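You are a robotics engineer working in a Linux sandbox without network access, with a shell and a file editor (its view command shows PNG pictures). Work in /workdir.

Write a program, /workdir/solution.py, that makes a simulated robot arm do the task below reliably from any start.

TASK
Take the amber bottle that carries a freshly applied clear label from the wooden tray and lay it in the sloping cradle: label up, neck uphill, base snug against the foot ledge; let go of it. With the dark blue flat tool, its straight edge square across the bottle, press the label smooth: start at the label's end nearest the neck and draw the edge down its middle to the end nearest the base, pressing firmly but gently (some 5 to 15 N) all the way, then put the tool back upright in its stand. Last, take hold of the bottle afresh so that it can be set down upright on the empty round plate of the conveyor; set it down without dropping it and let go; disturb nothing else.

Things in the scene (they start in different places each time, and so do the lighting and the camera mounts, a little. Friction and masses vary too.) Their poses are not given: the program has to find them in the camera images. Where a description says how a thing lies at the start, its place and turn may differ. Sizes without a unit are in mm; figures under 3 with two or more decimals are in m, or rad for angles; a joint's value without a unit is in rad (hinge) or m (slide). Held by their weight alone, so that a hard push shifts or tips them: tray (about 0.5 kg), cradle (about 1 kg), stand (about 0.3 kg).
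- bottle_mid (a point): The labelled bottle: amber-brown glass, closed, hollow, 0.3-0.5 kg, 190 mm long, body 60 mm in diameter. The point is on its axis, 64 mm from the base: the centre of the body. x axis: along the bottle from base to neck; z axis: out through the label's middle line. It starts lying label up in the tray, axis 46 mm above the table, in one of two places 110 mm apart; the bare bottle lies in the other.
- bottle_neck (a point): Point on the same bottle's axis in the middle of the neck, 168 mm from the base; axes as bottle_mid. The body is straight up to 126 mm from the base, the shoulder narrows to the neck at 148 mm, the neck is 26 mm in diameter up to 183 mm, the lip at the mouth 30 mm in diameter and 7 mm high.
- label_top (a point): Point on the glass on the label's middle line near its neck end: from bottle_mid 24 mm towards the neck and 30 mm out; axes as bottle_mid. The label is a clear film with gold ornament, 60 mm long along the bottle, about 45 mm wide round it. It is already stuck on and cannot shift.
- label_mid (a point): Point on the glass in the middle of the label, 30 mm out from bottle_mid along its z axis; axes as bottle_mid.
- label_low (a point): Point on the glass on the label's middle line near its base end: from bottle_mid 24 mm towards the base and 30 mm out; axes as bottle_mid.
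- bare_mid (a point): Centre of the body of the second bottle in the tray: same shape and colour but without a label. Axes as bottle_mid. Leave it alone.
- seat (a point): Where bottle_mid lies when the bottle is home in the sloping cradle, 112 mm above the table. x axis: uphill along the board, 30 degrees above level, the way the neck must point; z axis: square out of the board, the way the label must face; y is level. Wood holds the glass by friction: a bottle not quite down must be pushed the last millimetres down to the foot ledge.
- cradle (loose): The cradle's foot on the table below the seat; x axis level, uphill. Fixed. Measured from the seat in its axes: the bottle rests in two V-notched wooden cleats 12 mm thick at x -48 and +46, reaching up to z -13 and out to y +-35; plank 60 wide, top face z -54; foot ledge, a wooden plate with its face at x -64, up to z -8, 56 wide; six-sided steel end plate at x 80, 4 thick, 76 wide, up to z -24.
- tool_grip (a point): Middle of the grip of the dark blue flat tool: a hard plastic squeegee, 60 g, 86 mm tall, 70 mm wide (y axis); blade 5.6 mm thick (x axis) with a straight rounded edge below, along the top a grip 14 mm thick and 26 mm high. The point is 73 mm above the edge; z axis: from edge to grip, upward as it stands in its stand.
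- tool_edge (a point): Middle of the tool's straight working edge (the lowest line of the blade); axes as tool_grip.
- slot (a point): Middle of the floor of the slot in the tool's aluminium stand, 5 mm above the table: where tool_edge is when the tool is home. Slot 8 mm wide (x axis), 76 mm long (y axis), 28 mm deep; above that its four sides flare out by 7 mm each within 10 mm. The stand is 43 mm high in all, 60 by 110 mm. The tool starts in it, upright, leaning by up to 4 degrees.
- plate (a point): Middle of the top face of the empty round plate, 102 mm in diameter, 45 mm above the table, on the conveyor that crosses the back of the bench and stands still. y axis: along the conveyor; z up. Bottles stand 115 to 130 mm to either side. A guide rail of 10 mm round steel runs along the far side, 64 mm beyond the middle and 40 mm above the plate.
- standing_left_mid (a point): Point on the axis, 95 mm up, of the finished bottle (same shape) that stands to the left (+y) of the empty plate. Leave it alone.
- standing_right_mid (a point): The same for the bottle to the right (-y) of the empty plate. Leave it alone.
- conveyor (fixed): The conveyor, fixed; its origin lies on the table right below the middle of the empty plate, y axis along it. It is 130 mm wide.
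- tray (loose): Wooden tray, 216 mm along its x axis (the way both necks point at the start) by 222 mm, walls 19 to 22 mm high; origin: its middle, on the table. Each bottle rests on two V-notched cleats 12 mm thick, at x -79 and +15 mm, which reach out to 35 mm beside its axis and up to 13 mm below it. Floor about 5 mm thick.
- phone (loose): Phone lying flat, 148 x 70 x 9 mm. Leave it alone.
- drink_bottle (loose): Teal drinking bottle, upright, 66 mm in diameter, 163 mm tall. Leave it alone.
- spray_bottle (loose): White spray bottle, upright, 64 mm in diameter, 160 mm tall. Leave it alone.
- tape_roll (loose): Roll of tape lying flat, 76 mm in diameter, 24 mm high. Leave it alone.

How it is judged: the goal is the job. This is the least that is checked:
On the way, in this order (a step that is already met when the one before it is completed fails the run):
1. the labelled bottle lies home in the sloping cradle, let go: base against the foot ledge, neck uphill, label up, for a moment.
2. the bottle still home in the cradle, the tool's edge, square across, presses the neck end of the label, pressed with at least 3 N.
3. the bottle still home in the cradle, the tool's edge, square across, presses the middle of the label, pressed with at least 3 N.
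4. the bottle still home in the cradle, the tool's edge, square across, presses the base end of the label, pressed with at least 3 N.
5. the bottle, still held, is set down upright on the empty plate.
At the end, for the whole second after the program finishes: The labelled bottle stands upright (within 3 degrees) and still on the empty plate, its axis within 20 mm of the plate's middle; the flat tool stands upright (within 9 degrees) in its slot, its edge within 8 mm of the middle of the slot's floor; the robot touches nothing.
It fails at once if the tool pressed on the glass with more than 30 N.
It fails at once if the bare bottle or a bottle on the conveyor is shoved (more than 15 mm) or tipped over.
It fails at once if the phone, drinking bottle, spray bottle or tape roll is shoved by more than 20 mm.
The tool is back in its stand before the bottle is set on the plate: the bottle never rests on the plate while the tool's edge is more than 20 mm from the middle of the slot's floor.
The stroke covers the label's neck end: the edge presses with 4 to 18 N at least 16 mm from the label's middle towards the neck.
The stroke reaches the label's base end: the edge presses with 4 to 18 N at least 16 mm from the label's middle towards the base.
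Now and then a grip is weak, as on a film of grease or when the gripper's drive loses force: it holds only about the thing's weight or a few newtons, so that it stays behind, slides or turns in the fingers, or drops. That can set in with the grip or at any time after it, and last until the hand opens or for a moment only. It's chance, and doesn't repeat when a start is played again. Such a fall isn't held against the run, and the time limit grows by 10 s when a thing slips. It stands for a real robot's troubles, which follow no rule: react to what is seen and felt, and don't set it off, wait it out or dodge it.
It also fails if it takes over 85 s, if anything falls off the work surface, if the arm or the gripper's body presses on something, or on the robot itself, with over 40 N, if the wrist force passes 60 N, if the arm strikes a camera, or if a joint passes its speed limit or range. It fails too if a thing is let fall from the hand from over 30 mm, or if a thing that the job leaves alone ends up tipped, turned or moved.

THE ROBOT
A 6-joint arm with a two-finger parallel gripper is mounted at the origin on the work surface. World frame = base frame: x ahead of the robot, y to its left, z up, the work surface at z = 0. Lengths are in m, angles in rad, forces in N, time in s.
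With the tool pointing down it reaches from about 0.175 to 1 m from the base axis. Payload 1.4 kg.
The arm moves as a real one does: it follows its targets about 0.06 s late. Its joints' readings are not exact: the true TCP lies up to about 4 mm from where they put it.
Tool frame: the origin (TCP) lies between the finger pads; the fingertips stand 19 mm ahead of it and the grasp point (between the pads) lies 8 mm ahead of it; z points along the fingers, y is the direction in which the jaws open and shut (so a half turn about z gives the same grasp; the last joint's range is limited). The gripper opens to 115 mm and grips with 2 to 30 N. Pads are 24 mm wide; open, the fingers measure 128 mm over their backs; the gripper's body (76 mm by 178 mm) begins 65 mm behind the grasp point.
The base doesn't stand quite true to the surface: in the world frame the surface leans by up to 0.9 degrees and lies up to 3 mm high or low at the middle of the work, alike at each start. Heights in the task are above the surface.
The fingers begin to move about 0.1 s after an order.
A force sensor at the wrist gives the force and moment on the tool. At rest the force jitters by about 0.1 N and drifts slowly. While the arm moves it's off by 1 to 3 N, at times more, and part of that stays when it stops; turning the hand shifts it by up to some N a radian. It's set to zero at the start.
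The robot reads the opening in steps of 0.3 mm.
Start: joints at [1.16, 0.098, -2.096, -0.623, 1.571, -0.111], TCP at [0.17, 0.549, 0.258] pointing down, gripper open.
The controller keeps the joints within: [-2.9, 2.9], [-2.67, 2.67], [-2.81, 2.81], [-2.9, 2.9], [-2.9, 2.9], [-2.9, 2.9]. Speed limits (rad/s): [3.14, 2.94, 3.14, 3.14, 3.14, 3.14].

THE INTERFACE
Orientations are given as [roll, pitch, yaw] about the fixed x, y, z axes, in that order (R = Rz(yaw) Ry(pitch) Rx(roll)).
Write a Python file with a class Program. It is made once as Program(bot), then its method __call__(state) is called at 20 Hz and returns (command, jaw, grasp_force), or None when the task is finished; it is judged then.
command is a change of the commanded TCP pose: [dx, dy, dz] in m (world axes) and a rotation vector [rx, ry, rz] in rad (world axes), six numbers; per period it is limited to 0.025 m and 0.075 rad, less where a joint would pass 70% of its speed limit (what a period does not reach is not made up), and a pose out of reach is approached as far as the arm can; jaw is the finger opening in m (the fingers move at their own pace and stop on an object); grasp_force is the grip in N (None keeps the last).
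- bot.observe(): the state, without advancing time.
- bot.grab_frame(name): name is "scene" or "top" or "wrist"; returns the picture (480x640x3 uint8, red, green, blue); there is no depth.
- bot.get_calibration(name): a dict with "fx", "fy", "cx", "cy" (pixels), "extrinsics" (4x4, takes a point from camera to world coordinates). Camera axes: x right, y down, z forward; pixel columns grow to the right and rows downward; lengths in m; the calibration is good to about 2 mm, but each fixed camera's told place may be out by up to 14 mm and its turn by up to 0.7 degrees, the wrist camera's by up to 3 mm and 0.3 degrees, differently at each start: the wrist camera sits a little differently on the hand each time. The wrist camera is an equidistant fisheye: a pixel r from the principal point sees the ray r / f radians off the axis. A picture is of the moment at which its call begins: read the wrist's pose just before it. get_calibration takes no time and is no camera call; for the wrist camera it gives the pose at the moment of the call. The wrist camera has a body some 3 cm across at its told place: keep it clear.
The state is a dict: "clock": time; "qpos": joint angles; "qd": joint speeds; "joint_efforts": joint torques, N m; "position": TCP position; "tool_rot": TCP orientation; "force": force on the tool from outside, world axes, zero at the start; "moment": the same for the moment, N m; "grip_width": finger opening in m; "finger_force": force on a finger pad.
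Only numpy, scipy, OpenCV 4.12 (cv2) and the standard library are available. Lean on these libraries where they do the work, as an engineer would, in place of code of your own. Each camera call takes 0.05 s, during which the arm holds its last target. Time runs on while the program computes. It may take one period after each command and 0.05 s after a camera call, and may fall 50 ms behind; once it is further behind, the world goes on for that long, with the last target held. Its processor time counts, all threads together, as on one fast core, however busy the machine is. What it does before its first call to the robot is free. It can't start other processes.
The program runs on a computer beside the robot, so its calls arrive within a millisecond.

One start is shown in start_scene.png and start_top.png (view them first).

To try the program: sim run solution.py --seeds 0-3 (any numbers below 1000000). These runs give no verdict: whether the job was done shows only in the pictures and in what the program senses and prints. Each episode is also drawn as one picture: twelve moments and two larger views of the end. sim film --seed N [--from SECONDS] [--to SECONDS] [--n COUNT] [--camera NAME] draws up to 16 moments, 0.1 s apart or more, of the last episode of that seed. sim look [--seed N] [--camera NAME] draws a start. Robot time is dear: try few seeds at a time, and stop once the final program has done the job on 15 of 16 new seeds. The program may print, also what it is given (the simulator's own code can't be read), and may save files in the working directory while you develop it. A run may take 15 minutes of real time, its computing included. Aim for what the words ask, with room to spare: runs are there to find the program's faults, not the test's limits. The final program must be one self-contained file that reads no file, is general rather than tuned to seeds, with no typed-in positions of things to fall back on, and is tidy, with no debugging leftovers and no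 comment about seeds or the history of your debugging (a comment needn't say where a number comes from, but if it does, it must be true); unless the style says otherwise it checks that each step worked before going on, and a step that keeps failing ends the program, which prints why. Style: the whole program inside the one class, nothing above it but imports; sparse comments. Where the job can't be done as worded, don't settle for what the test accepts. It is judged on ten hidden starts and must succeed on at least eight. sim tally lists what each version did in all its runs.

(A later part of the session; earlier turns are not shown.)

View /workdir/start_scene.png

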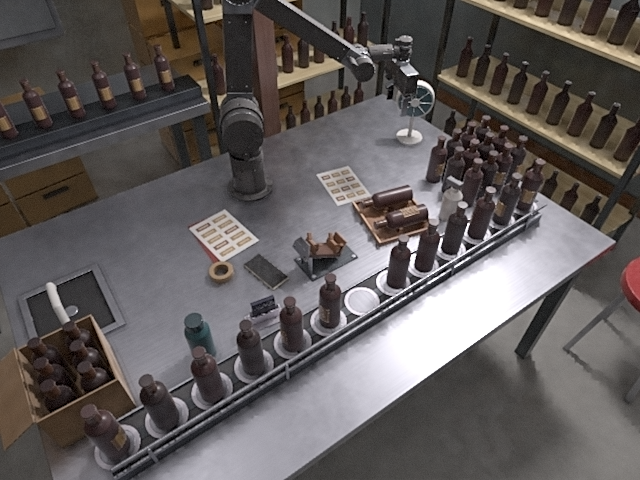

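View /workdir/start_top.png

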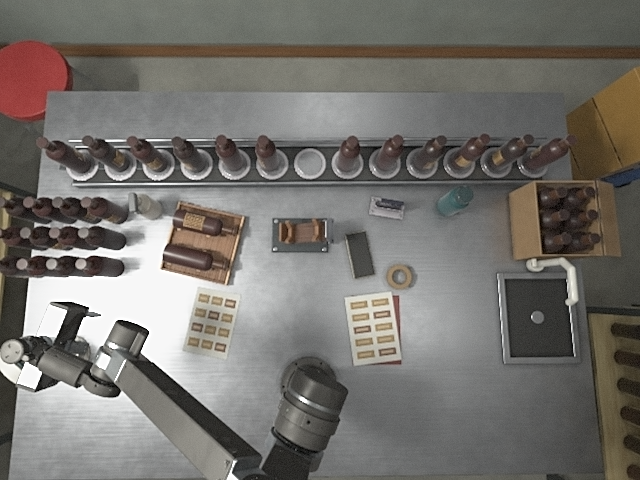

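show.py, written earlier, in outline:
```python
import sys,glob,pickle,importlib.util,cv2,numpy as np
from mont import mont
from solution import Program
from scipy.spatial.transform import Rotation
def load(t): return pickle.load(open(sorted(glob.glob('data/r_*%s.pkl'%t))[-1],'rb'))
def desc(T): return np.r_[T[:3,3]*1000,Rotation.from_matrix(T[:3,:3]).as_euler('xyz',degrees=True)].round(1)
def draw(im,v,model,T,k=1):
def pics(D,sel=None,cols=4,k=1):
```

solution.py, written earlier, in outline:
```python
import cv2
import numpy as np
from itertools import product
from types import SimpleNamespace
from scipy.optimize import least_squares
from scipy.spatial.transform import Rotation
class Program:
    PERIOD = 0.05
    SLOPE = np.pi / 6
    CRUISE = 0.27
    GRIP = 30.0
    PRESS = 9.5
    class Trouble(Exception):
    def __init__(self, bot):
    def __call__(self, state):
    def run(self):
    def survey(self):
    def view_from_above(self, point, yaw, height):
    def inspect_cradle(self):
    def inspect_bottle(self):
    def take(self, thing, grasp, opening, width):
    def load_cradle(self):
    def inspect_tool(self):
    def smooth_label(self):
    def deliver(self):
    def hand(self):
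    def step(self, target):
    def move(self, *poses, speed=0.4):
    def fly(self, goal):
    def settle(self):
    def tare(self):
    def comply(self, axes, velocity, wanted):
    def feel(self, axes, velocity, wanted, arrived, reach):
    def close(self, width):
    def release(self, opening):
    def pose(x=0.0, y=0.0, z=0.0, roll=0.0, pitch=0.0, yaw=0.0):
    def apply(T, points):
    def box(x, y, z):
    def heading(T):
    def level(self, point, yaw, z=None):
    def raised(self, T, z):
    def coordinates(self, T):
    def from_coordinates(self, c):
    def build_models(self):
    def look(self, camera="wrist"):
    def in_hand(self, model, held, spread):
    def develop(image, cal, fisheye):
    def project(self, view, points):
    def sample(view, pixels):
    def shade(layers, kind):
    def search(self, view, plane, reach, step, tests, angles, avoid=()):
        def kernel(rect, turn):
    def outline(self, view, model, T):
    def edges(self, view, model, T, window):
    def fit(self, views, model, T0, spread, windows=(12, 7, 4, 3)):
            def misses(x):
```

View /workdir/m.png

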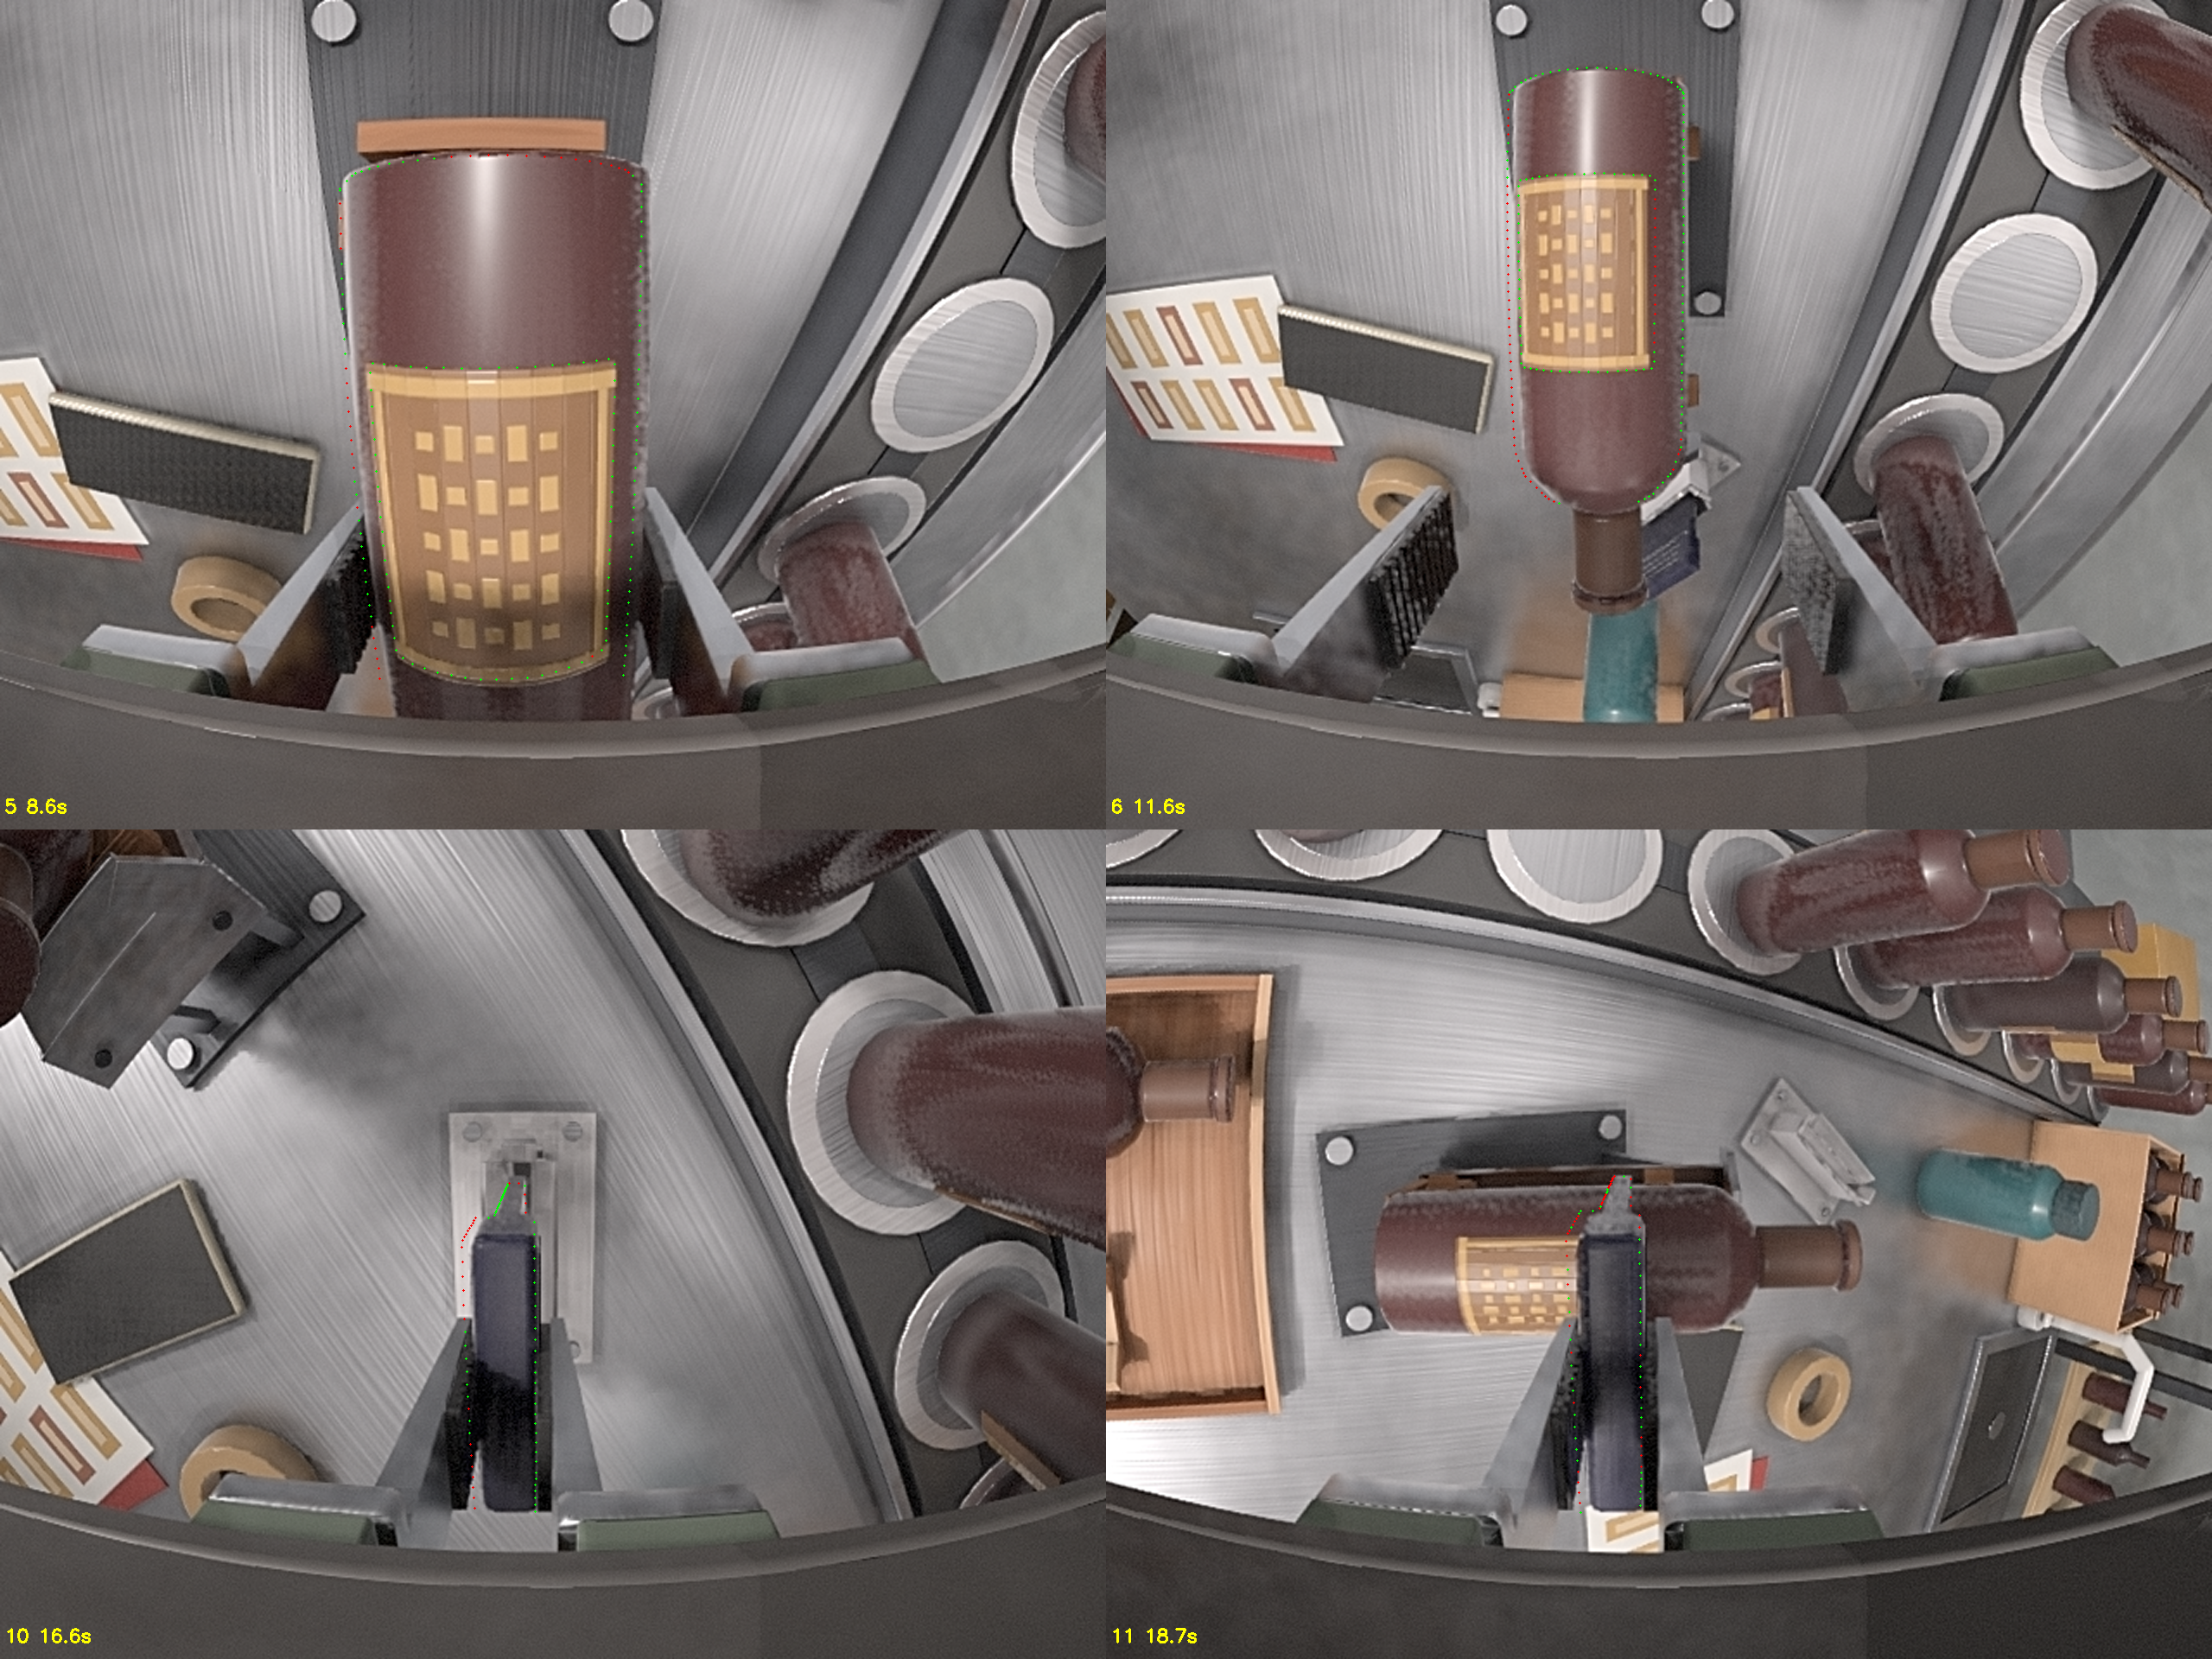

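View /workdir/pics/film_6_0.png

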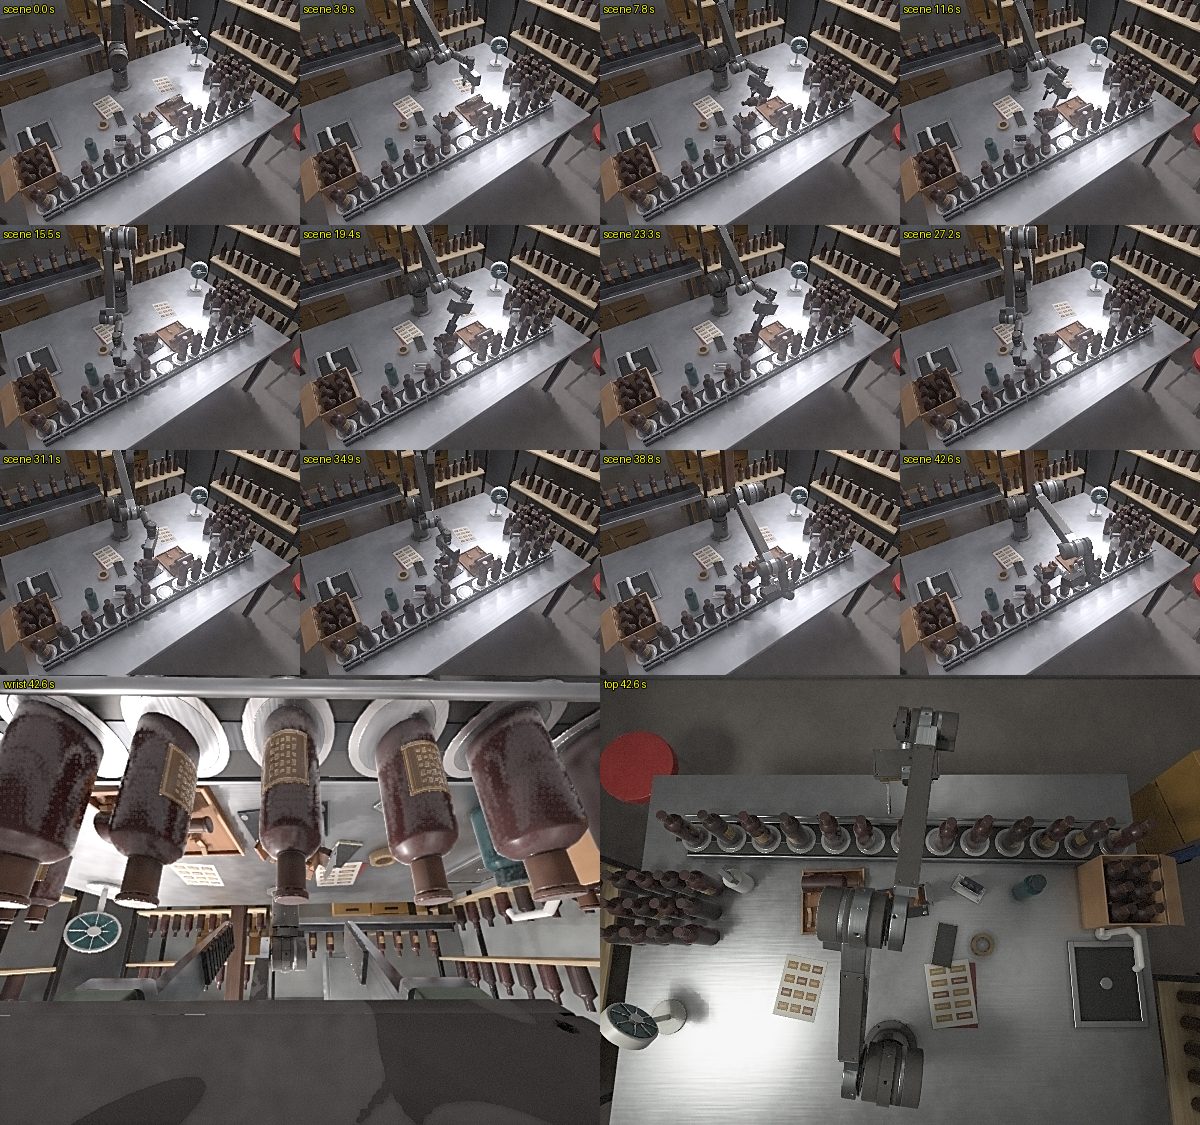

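```bash
cd /workdir; cat > t1.py <<'E'
from show import *
D=load('')
V=[P.develop(*v[:3]) for v in D['views']]
T=D['fits'][0][3]
# base plate
for n in (1,7,17,16):
    v=V[n]; S=T@P.pose(z=-.112+.008)
    u,w=np.meshgrid(np.arange(-.1,.1,.0005),np.arange(-.07,.07,.0005))
    px=P.project(v,P.apply(S,np.stack([u,w,0*u],-1))).astype(np.float32)
    globals().setdefault('I',[]).append(cv2.remap(v.image,px,None,cv2.INTER_CUBIC))
for i in I:
    for x in range(0,400,40): i[:8,x]=(0,255,0)
    i[140,:]=(0,255,0); i[:,60]=(0,255,0)
for n in (8,15):
    v=V[n]; S=[f for f in D['fits'] if f[1]==[n]][0][3]@P.pose(z=.013,yaw=np.pi/2)
    u,w=np.meshgrid(np.arange(-.05,.05,.00025),np.arange(-.035,.035,.00025))
    px=P.project(v,P.apply(S,np.stack([u,w,0*u],-1))).astype(np.float32); i=cv2.remap(v.image,px,None,cv2.INTER_CUBIC)
    cv2.rectangle(i,(60,112),(340,168),(0,255,0)); I.append(i)
mont([cv2.resize(i,None,fx=2,fy=2) for i in I],2)
for l in D['log']:
    if 3.6<l['clock']<4 or 6.5<l['clock']<6.7: print(l['clock'],l['force'].round(2),(l['moment']*1000))
E
python3 t1.py
```

View /workdir/m.png

```text
3.6417 [-0.9  0.8 -1.4] [53.3 18.4 -2.3]
3.6917 [-0.5 -0.  -1. ] [18.3 21.3 12.5]
3.7417 [-0.6 -0.  -1.2] [11.1 23.5 -0.1]
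3.7917 [-0.3 -0.1 -0.2] [ 2.4 12.7  1.8]
3.8417 [-0.2  0.1  0.1] [-4.4 15.6 -7.3]
3.8917 [-0.2  0.1 -0.1] [-5.1 10.1  4.7]
3.9417 [-0.4  0.3 -0.1] [ 2.9 16.9  4.1]
6.5417 [-0.5 -0.1 -3.1] [-6.8 15.1  1.3]
6.5917 [-0.5  0.1 -3.4] [-14.6  15.5 -10.4]
6.6417 [-0.3  0.1 -3.1] [-10.5  18.7   2. ]
```

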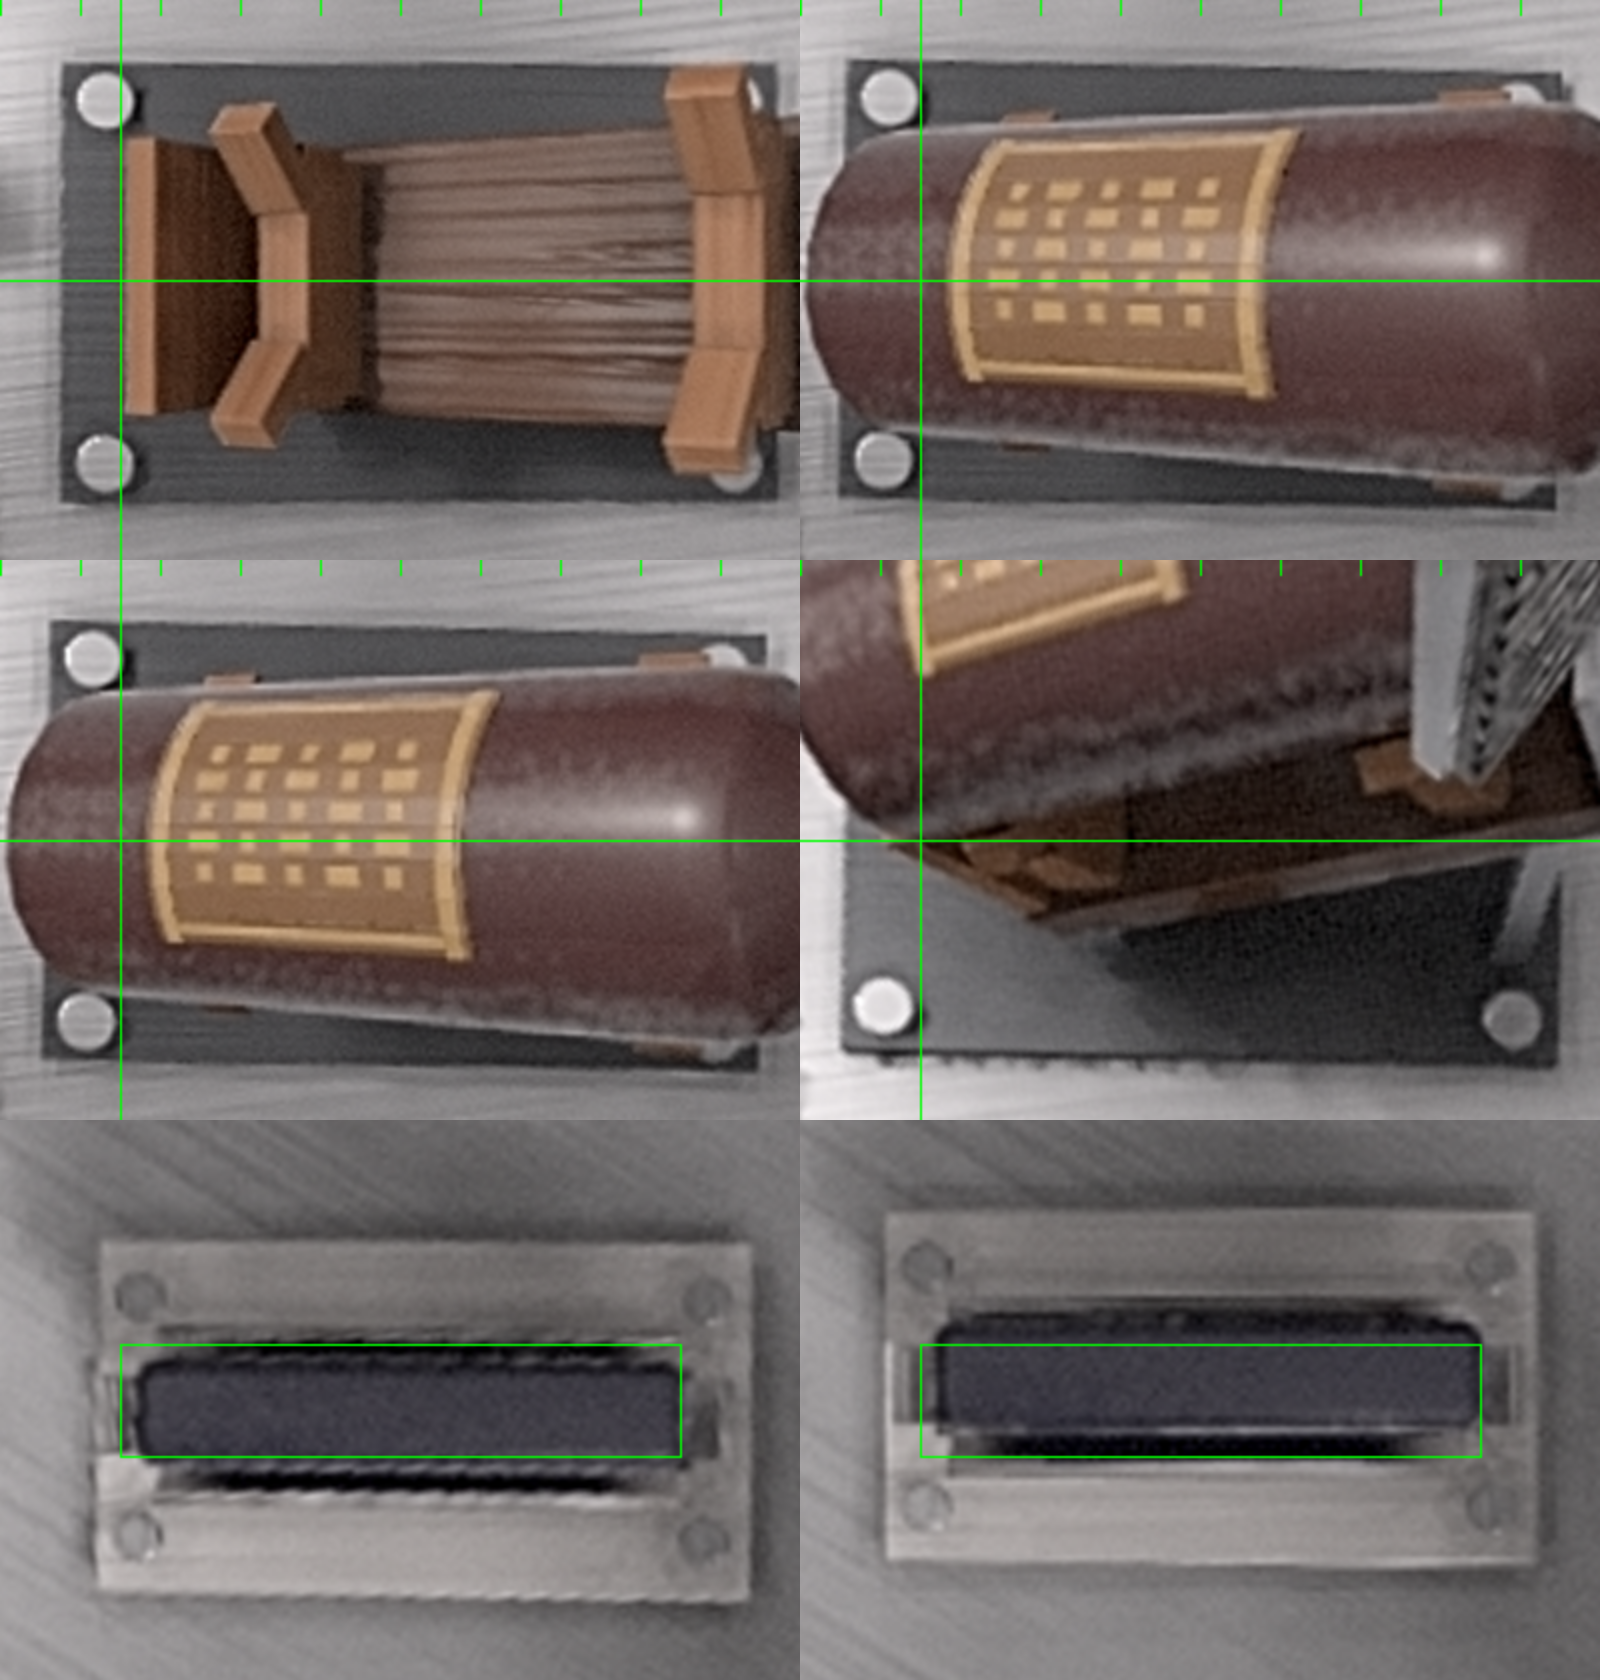

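```bash
cd /workdir; cat > t2.py <<'E'
from show import *
from types import SimpleNamespace
import solution
D=load('4963')
def edges(self, view, model, T, window):
        points, ahead, kinds = self.outline(view, model, T)
        if len(points) < 10:
            return None
        pixels = self.project(view, self.apply(T, points))
        along = self.project(view, self.apply(T, ahead)) - pixels
        normals = along[:, ::-1] * (1, -1) / np.linalg.norm(along, axis=1, keepdims=True)
        offsets = np.arange(-window - 8, window + 8.1, 0.5)
        layers = self.sample(view, pixels[:, None] + offsets[:, None] * normals[:, None])
        n=len(offsets)
        fall = np.zeros((len(points), n - 32))
        at=lambda p,a,b:np.mean([p[:,16+k:n-16+k] for k in range(int(2*a),int(2*b)+1)],axis=0)
        for kind in set(kinds):
            rows = kinds == kind
            p = self.shade(layers[rows], kind)
            drop = 2*(at(p,-1.5,-.5)-at(p,.5,1.5))
            if kind=='any': drop=3*np.abs(drop)
            if kind=='glass':
                l=layers[rows]; sharp=np.linalg.norm((at(l,-1.5,-.5)-at(l,.5,1.5))*(1.5,1.5,1),axis=2)
                gate=np.clip(at(p,-8,-3),0,.5)*2*np.clip(1-at(p,1,4)/(at(p,-8,-3)+.05),0,1)
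                drop=gate*(.3+4*sharp)
            fall[rows] = drop
        offsets = offsets[16:-16]
        pick = np.argmax(fall * (1 - 0.4 * (offsets / window) ** 2), axis=1)
        weight = np.clip(fall[np.arange(len(pick)), pick] / 0.3, 0, 1)
        return SimpleNamespace(view=view, points=points, normals=normals, weight=weight, offset=offsets[pick],
                               target=pixels + offsets[pick, None] * normals, kinds=kinds)
Program.edges=edges
import time
new=[]
for f in D['fits']:
    if f[0]!='BOTTLE': continue
    im,cal,fe,st=D['views'][f[1][0]]; v=P.develop(im,cal,fe); H=P.pose(*st['position'],*st['tool_rot'])
    o=[]
    for dy in (0,-.002,.003):
        T,q=P.fit([v],P.BOTTLE,f[2]@P.pose(y=dy),(5,5,4,15,2,2),(12,7,4,3))
        o.append(desc(P.pose(roll=np.pi,yaw=np.pi)@np.linalg.inv(H)@T) if f[1][0] in (3,4,5,18,19,20) else desc(T))
    print(f[1],*o,round(q,2)); new.append((f[0],f[1],f[2],T,q,0,P.BOTTLE))
D['fits']=new
pics(D,[2,3,5,6,7,12,18,20,21],3,1)
E
python3 t2.py
```

View /workdir/m.png

```text
[2] [424.5 219.4  49.    0.5  -0.  -89.2] [424.3 219.3  49.    0.1  -0.  -89.1] [424.5 219.3  49.    0.6   0.  -89.3] 0.99
[3] [-17.8   1.5   3.1  -0.2   0.6   0.5] [-16.9   1.2   2.1  -0.5   1.    0.4] [-16.9   1.2   2.1  -0.3   1.    0.3] 0.98
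[4] [-17.    1.    2.   -1.3   0.7   0.7] [-17.4   0.7   2.3  -2.    0.8   0.9] [-16.8   1.    1.8  -1.1   0.5   0.6] 0.76
[5] [-17.4   1.3   2.3  -0.    0.    0.6] [-17.4   1.3   2.2  -0.    0.1   0.5] [-17.4   1.4   2.3   0.2   0.    0.6] 0.94
[6] [475.9 -31.1 115.4  11.5 -29.7 -82.5] [475.9 -31.1 115.5  11.4 -29.9 -82.6] [476.  -31.1 115.3  11.7 -29.7 -82.4] 0.89
[7] [476.1 -33.2 117.3  11.2 -30.2 -82.4] [476.  -33.2 117.3  11.1 -30.2 -82.4] [476.1 -33.2 117.3  11.3 -30.2 -82.4] 0.97
[12] [472.2 -30.2 114.6  12.8 -30.2 -82.5] [472.2 -30.2 114.3  12.8 -30.2 -82.5] [472.3 -30.2 114.6  12.9 -30.2 -82.5] 0.72
[17] [476.6 -34.  116.6  11.3 -30.  -82.3] [476.5 -33.9 116.5  11.2 -30.  -82.3] [476.6 -34.  116.6  11.4 -30.  -82.3] 0.97
[18] [-17.6   1.8 -12.3  12.  -29.6   0.1] [-17.6   1.7 -12.3  13.5 -29.7  -0. ] [-17.6   1.9 -12.3  12.1 -29.6   0.2] 0.86
[19] [-17.7   1.8 -12.9  12.1 -29.2  -0. ] [-17.7   1.9 -13.2  13.7 -29.1  -0. ] [-17.8   2.  -13.9  12.3 -29.3   0. ] 0.86
[20] [-17.    0.9 -15.1  11.1 -30.    0.1] [-17.    0.9 -15.1  11.1 -30.    0.1] [-17.    1.  -15.   11.4 -30.    0. ] 0.73
[21] [ 686.7  -53.7  110.9 -105.6  -89.6  -62. ] [ 684.7  -53.   110.9  -42.3  -89.6 -127.1] [ 686.8  -53.9  110.9 -118.6  -89.7  -48.6] 0.85
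```

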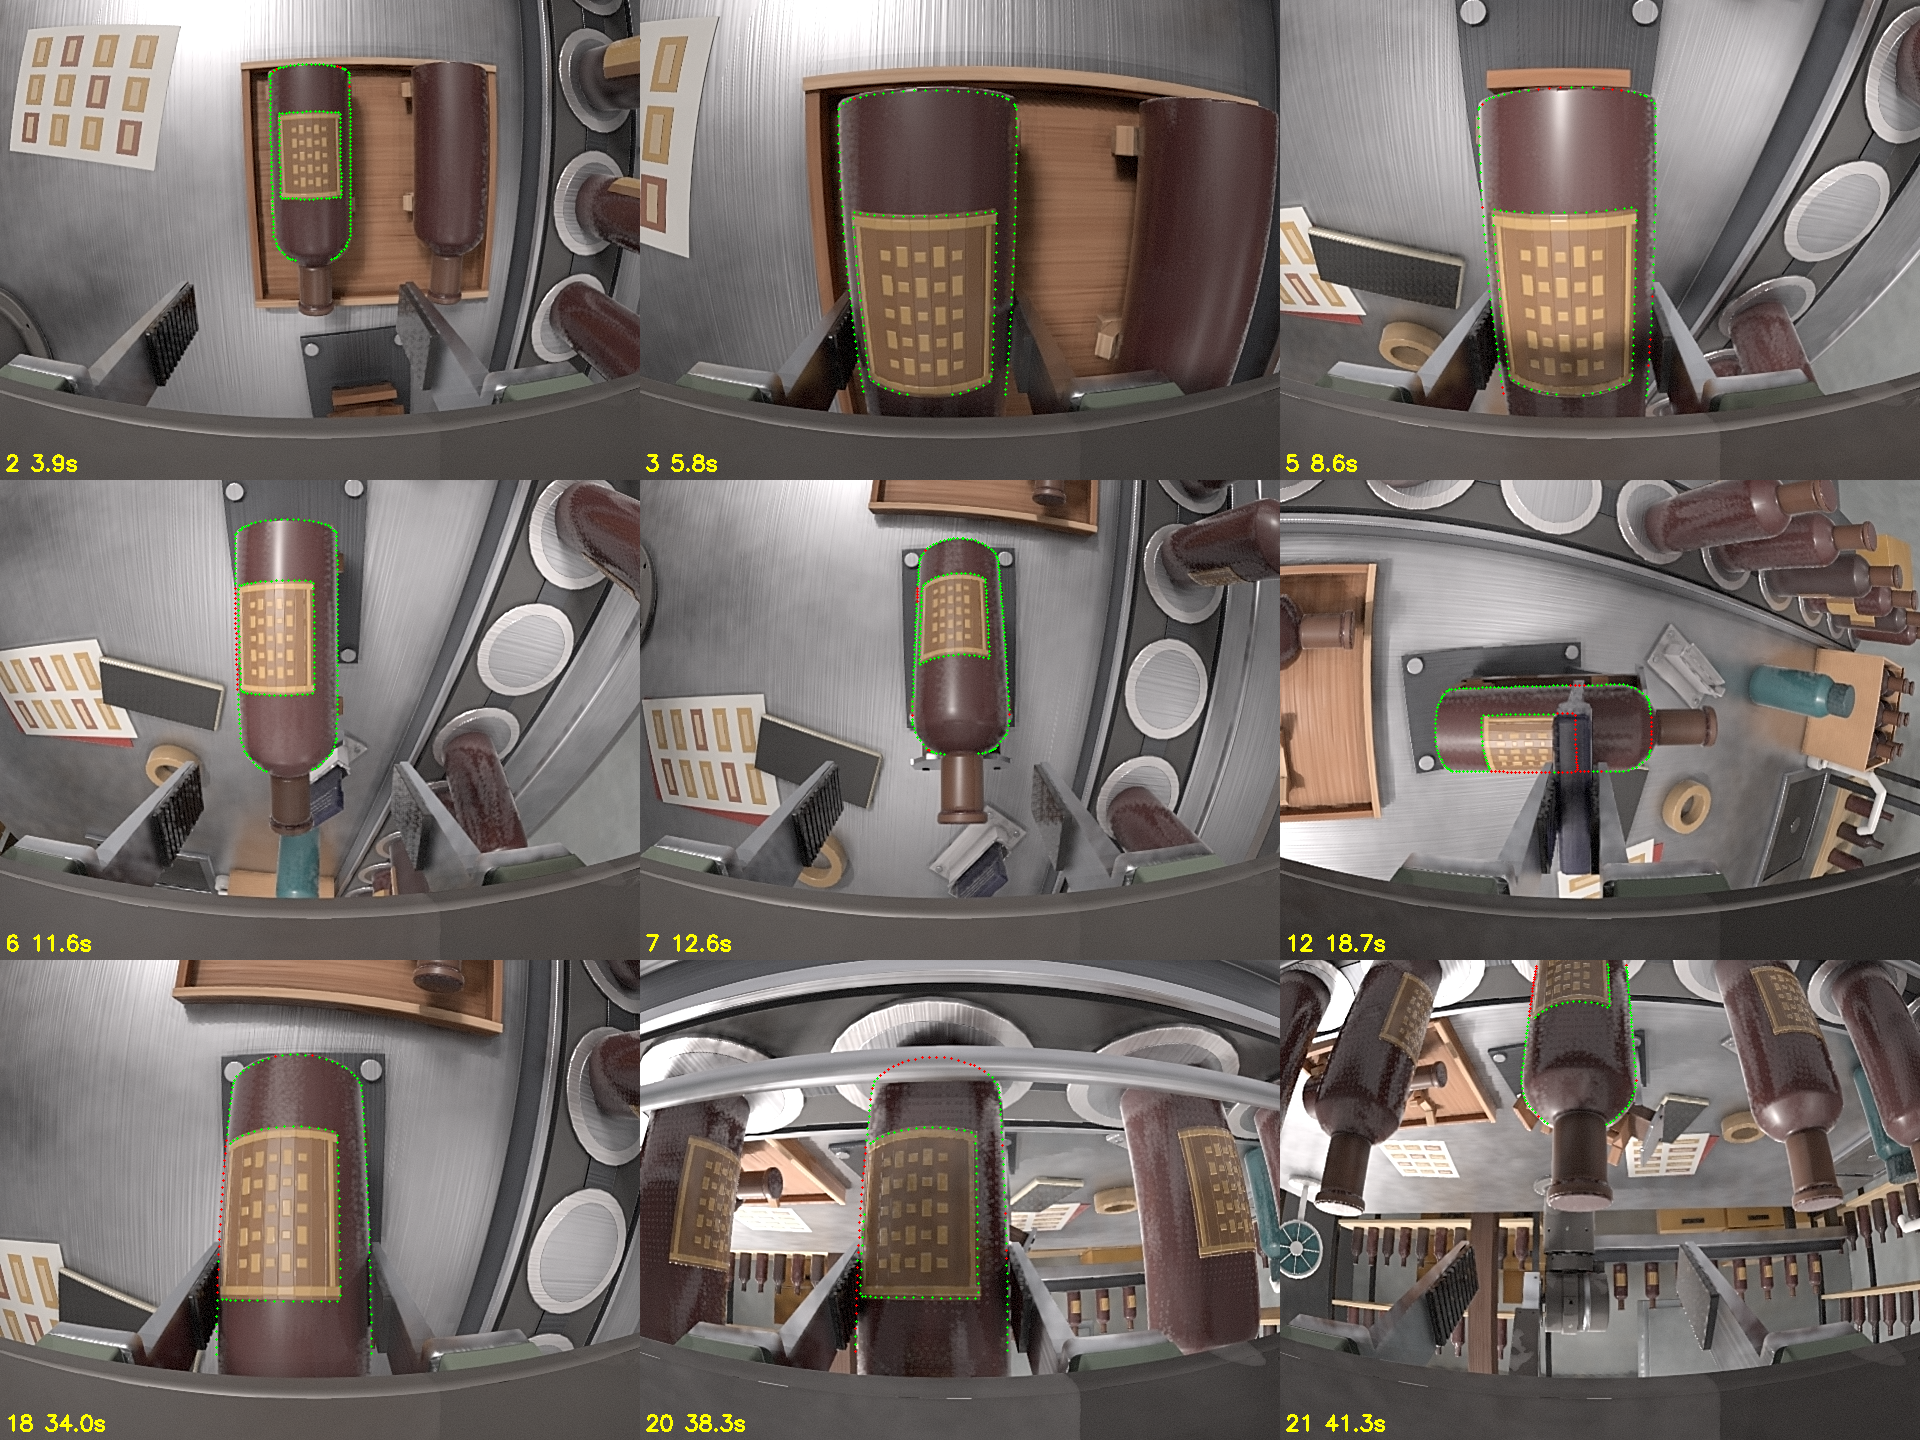

